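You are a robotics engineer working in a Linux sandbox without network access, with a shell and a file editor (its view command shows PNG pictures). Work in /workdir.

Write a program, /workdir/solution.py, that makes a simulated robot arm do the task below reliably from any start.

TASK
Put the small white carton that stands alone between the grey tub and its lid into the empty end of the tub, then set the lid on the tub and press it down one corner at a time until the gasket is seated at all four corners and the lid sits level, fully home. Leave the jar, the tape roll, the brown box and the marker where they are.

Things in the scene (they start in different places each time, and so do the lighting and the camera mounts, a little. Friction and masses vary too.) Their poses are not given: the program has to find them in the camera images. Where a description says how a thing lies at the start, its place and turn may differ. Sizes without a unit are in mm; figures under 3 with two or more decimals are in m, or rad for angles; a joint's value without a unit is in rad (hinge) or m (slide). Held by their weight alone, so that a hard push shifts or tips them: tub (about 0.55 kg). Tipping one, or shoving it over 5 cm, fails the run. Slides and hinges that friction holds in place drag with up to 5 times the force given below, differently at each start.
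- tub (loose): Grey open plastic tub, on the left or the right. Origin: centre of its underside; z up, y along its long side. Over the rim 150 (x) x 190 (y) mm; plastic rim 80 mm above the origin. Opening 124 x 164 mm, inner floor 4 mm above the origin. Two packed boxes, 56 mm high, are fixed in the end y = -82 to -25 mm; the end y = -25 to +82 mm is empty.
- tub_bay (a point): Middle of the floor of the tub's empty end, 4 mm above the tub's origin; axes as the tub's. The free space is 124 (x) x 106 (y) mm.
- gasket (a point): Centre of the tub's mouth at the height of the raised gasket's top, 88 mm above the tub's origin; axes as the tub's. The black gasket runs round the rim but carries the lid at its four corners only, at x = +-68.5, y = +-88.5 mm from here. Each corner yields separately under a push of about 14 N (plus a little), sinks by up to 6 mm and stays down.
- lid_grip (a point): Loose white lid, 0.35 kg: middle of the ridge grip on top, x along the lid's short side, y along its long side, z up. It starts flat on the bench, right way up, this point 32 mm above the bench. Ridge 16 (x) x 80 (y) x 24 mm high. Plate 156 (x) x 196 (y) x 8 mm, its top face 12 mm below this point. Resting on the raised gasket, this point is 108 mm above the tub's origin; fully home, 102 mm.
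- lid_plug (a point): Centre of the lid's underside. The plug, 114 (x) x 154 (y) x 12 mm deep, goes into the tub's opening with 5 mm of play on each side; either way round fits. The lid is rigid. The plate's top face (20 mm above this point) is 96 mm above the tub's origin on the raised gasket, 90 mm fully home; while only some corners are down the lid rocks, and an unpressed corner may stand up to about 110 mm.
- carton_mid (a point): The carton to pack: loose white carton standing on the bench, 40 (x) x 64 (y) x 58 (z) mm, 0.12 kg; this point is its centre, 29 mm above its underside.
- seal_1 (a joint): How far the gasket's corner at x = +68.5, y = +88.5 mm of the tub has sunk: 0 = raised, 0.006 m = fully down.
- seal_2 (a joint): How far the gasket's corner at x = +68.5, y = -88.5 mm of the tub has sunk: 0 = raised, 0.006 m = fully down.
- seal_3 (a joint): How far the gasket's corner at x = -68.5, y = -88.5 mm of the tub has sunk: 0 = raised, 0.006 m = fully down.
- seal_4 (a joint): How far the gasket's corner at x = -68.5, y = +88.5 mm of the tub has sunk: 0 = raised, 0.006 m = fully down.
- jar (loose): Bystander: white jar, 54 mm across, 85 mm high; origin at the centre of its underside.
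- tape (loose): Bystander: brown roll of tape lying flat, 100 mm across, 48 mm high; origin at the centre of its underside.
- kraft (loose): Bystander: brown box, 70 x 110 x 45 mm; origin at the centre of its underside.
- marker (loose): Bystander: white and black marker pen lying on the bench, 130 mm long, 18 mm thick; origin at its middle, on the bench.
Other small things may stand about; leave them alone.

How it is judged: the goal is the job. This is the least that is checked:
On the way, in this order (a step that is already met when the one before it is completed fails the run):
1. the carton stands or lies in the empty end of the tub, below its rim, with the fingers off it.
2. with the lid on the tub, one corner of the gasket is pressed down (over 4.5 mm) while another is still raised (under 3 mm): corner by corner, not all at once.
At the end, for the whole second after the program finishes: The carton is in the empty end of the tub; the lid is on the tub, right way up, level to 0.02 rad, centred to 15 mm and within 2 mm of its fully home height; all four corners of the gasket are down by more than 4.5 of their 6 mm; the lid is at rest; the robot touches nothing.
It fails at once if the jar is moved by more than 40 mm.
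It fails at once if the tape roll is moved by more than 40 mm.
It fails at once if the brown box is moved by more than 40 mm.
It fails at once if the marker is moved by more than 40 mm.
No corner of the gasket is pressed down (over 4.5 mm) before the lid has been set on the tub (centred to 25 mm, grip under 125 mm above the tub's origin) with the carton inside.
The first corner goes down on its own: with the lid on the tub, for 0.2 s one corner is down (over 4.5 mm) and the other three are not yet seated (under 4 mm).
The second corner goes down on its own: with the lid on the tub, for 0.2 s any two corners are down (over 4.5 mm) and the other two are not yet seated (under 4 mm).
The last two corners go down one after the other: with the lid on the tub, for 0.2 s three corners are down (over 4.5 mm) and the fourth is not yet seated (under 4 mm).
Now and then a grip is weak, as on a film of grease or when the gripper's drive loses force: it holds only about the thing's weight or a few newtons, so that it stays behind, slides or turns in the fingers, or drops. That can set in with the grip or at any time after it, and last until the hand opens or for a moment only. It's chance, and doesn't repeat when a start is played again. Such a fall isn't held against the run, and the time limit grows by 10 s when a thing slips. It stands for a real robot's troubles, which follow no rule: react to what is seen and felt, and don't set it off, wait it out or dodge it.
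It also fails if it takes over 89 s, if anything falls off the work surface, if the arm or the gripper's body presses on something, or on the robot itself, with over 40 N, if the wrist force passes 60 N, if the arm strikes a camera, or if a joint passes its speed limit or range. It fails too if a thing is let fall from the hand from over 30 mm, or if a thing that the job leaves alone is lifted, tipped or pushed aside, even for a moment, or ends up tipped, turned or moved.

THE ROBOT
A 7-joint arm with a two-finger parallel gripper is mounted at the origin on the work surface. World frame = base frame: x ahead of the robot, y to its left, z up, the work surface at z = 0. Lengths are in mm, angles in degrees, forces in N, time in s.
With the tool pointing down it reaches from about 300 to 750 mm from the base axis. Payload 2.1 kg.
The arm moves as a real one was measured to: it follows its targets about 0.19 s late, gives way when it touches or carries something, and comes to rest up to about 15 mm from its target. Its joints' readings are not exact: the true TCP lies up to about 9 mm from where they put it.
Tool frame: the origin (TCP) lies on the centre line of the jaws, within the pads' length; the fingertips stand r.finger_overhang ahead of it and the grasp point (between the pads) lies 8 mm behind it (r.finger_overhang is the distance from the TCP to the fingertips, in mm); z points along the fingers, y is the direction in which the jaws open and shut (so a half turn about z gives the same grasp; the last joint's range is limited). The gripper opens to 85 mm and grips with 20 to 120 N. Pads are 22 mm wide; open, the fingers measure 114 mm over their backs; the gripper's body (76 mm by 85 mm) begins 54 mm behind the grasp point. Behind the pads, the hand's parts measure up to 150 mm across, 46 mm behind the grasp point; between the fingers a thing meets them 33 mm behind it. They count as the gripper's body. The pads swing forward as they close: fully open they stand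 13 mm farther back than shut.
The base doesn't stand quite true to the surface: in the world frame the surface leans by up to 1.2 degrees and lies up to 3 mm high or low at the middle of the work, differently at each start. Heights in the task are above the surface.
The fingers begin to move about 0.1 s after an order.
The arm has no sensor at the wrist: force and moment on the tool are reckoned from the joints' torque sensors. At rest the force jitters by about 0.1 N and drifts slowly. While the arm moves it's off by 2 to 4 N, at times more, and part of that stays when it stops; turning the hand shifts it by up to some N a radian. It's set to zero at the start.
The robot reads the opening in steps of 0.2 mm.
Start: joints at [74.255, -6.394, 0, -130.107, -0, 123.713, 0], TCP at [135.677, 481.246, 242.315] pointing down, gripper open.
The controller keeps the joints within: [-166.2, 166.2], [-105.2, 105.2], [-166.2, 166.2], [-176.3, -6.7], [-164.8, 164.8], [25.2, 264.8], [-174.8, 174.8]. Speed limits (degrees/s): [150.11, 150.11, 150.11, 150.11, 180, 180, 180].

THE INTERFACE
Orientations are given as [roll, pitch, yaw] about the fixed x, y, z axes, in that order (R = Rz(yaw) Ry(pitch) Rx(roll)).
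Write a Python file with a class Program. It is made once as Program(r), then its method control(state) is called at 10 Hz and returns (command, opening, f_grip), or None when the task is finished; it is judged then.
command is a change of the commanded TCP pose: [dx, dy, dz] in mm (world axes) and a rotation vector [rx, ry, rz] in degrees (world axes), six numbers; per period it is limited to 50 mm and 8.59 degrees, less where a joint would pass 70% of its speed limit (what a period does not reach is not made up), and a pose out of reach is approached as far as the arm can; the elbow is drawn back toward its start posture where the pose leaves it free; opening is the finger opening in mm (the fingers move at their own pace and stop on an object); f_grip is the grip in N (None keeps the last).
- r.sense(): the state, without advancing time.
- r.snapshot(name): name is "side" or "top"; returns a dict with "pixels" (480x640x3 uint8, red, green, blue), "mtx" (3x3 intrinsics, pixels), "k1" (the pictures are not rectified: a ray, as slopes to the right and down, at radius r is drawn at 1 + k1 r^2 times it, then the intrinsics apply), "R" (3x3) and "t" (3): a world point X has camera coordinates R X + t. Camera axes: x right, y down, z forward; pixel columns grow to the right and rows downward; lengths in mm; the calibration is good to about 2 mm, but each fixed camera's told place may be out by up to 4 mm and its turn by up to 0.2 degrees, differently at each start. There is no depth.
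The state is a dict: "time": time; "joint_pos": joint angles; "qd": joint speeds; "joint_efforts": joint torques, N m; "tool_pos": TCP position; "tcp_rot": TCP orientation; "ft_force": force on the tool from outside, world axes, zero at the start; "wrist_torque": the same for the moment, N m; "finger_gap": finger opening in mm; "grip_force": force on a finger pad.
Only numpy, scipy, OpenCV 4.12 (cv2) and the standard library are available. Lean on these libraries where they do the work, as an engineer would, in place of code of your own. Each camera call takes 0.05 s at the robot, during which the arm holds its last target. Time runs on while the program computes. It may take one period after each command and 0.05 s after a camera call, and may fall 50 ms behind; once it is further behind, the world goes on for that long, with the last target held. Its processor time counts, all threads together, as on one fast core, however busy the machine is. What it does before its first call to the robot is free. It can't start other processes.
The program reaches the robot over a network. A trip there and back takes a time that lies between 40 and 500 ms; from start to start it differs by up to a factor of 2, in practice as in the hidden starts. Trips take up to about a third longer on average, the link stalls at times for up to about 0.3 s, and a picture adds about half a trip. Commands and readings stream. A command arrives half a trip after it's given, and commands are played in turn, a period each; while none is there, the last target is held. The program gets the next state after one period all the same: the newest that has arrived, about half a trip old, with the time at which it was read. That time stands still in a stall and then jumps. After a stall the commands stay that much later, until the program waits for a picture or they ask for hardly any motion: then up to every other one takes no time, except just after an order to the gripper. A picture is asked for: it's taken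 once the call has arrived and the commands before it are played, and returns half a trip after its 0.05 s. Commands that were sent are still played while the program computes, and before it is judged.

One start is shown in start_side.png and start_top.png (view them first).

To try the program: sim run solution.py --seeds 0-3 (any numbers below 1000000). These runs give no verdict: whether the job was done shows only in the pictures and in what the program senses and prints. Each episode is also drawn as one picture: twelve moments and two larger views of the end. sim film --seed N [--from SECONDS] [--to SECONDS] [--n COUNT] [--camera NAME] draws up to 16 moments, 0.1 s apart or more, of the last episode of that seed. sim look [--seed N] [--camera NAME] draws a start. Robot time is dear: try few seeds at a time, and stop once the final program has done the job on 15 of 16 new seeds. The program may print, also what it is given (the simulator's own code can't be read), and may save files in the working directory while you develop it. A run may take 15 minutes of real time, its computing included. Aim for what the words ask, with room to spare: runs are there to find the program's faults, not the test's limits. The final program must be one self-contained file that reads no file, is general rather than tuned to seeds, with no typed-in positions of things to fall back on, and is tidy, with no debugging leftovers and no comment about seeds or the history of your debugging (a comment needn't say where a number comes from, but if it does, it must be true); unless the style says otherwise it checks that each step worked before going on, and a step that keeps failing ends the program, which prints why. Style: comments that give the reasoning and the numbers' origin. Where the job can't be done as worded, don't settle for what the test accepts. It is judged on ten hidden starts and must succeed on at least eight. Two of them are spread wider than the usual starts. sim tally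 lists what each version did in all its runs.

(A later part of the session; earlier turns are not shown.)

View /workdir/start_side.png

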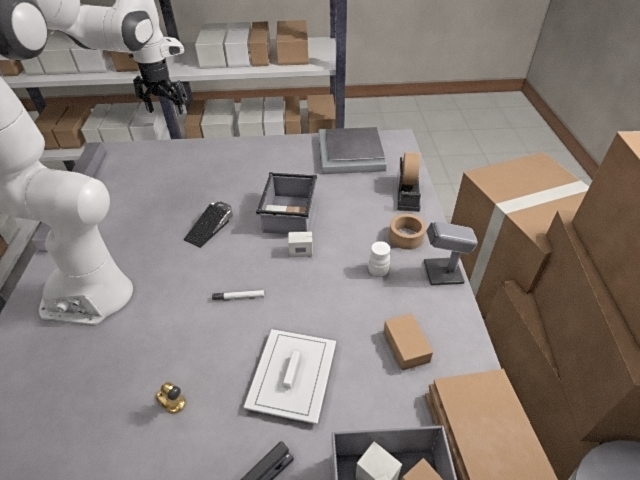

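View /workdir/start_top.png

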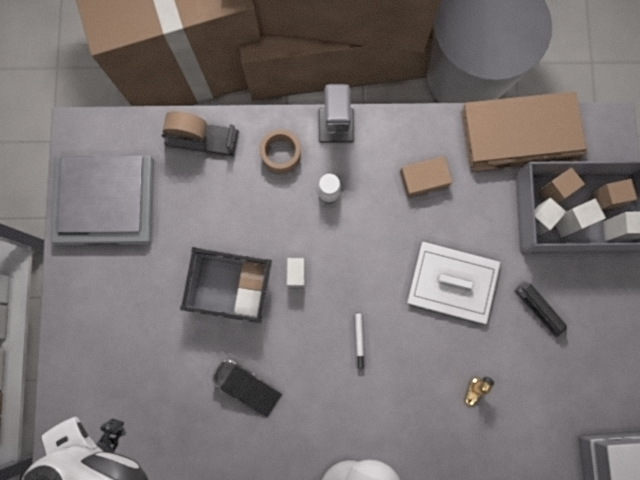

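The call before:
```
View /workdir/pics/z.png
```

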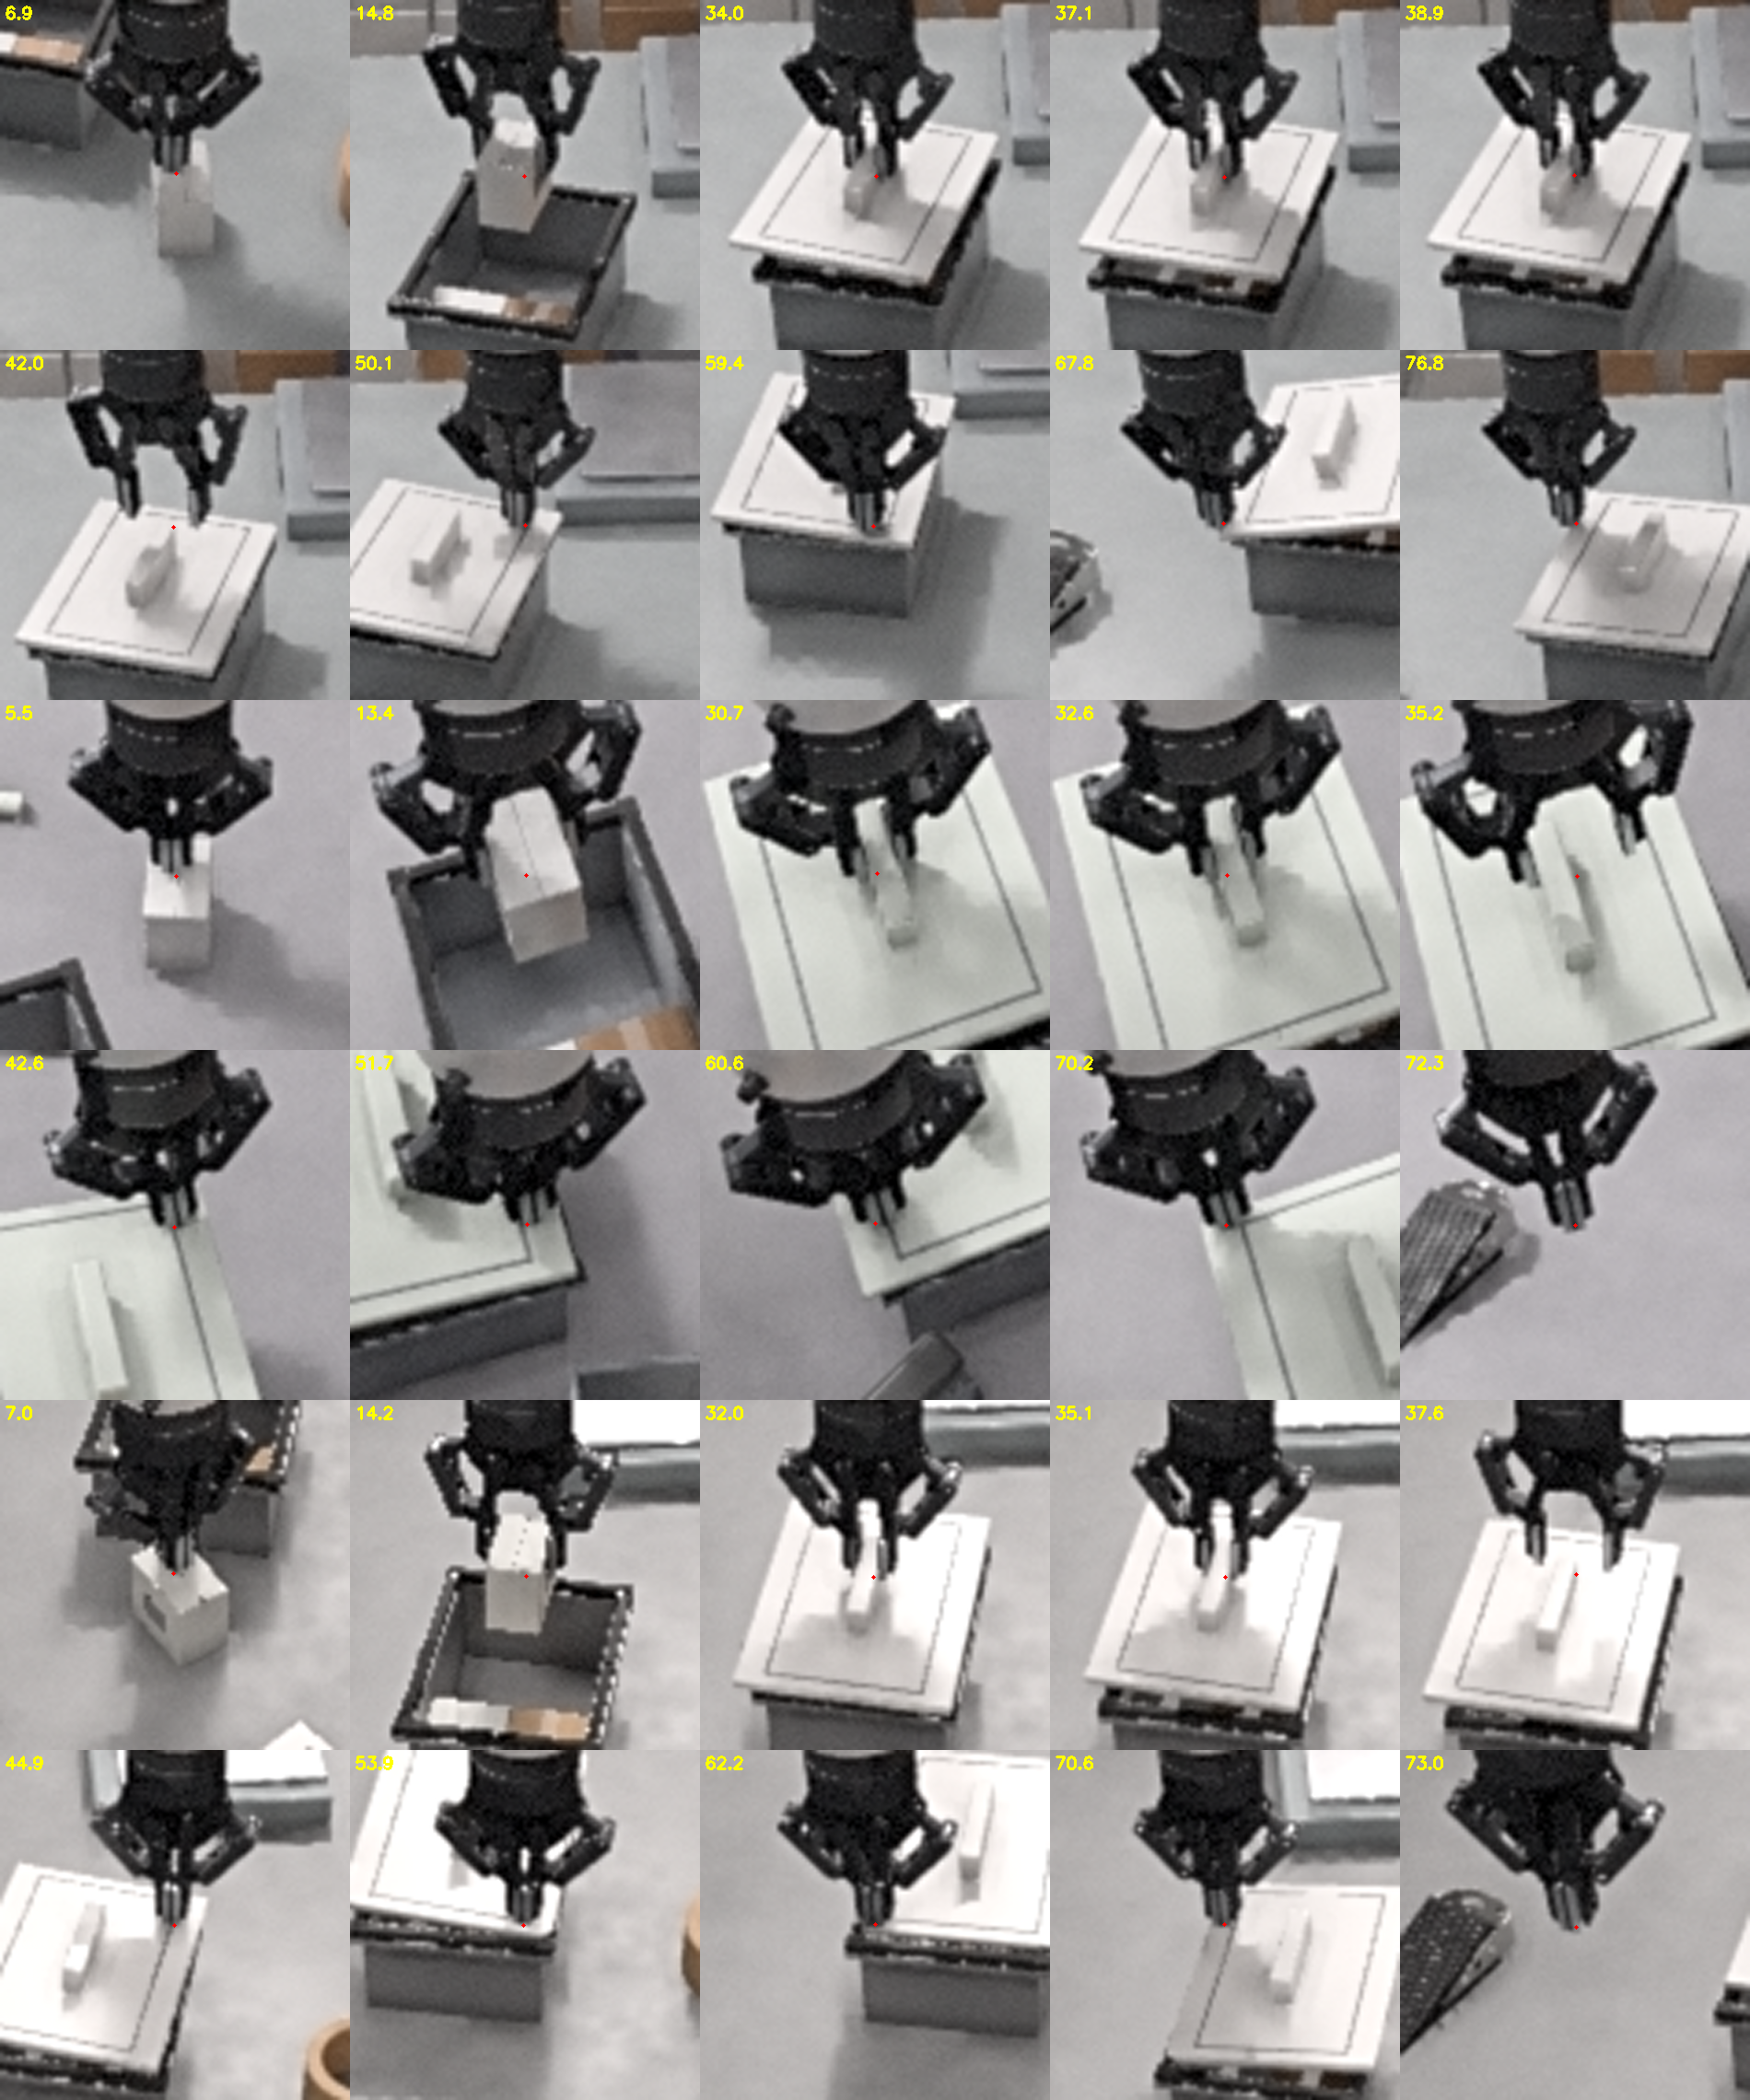

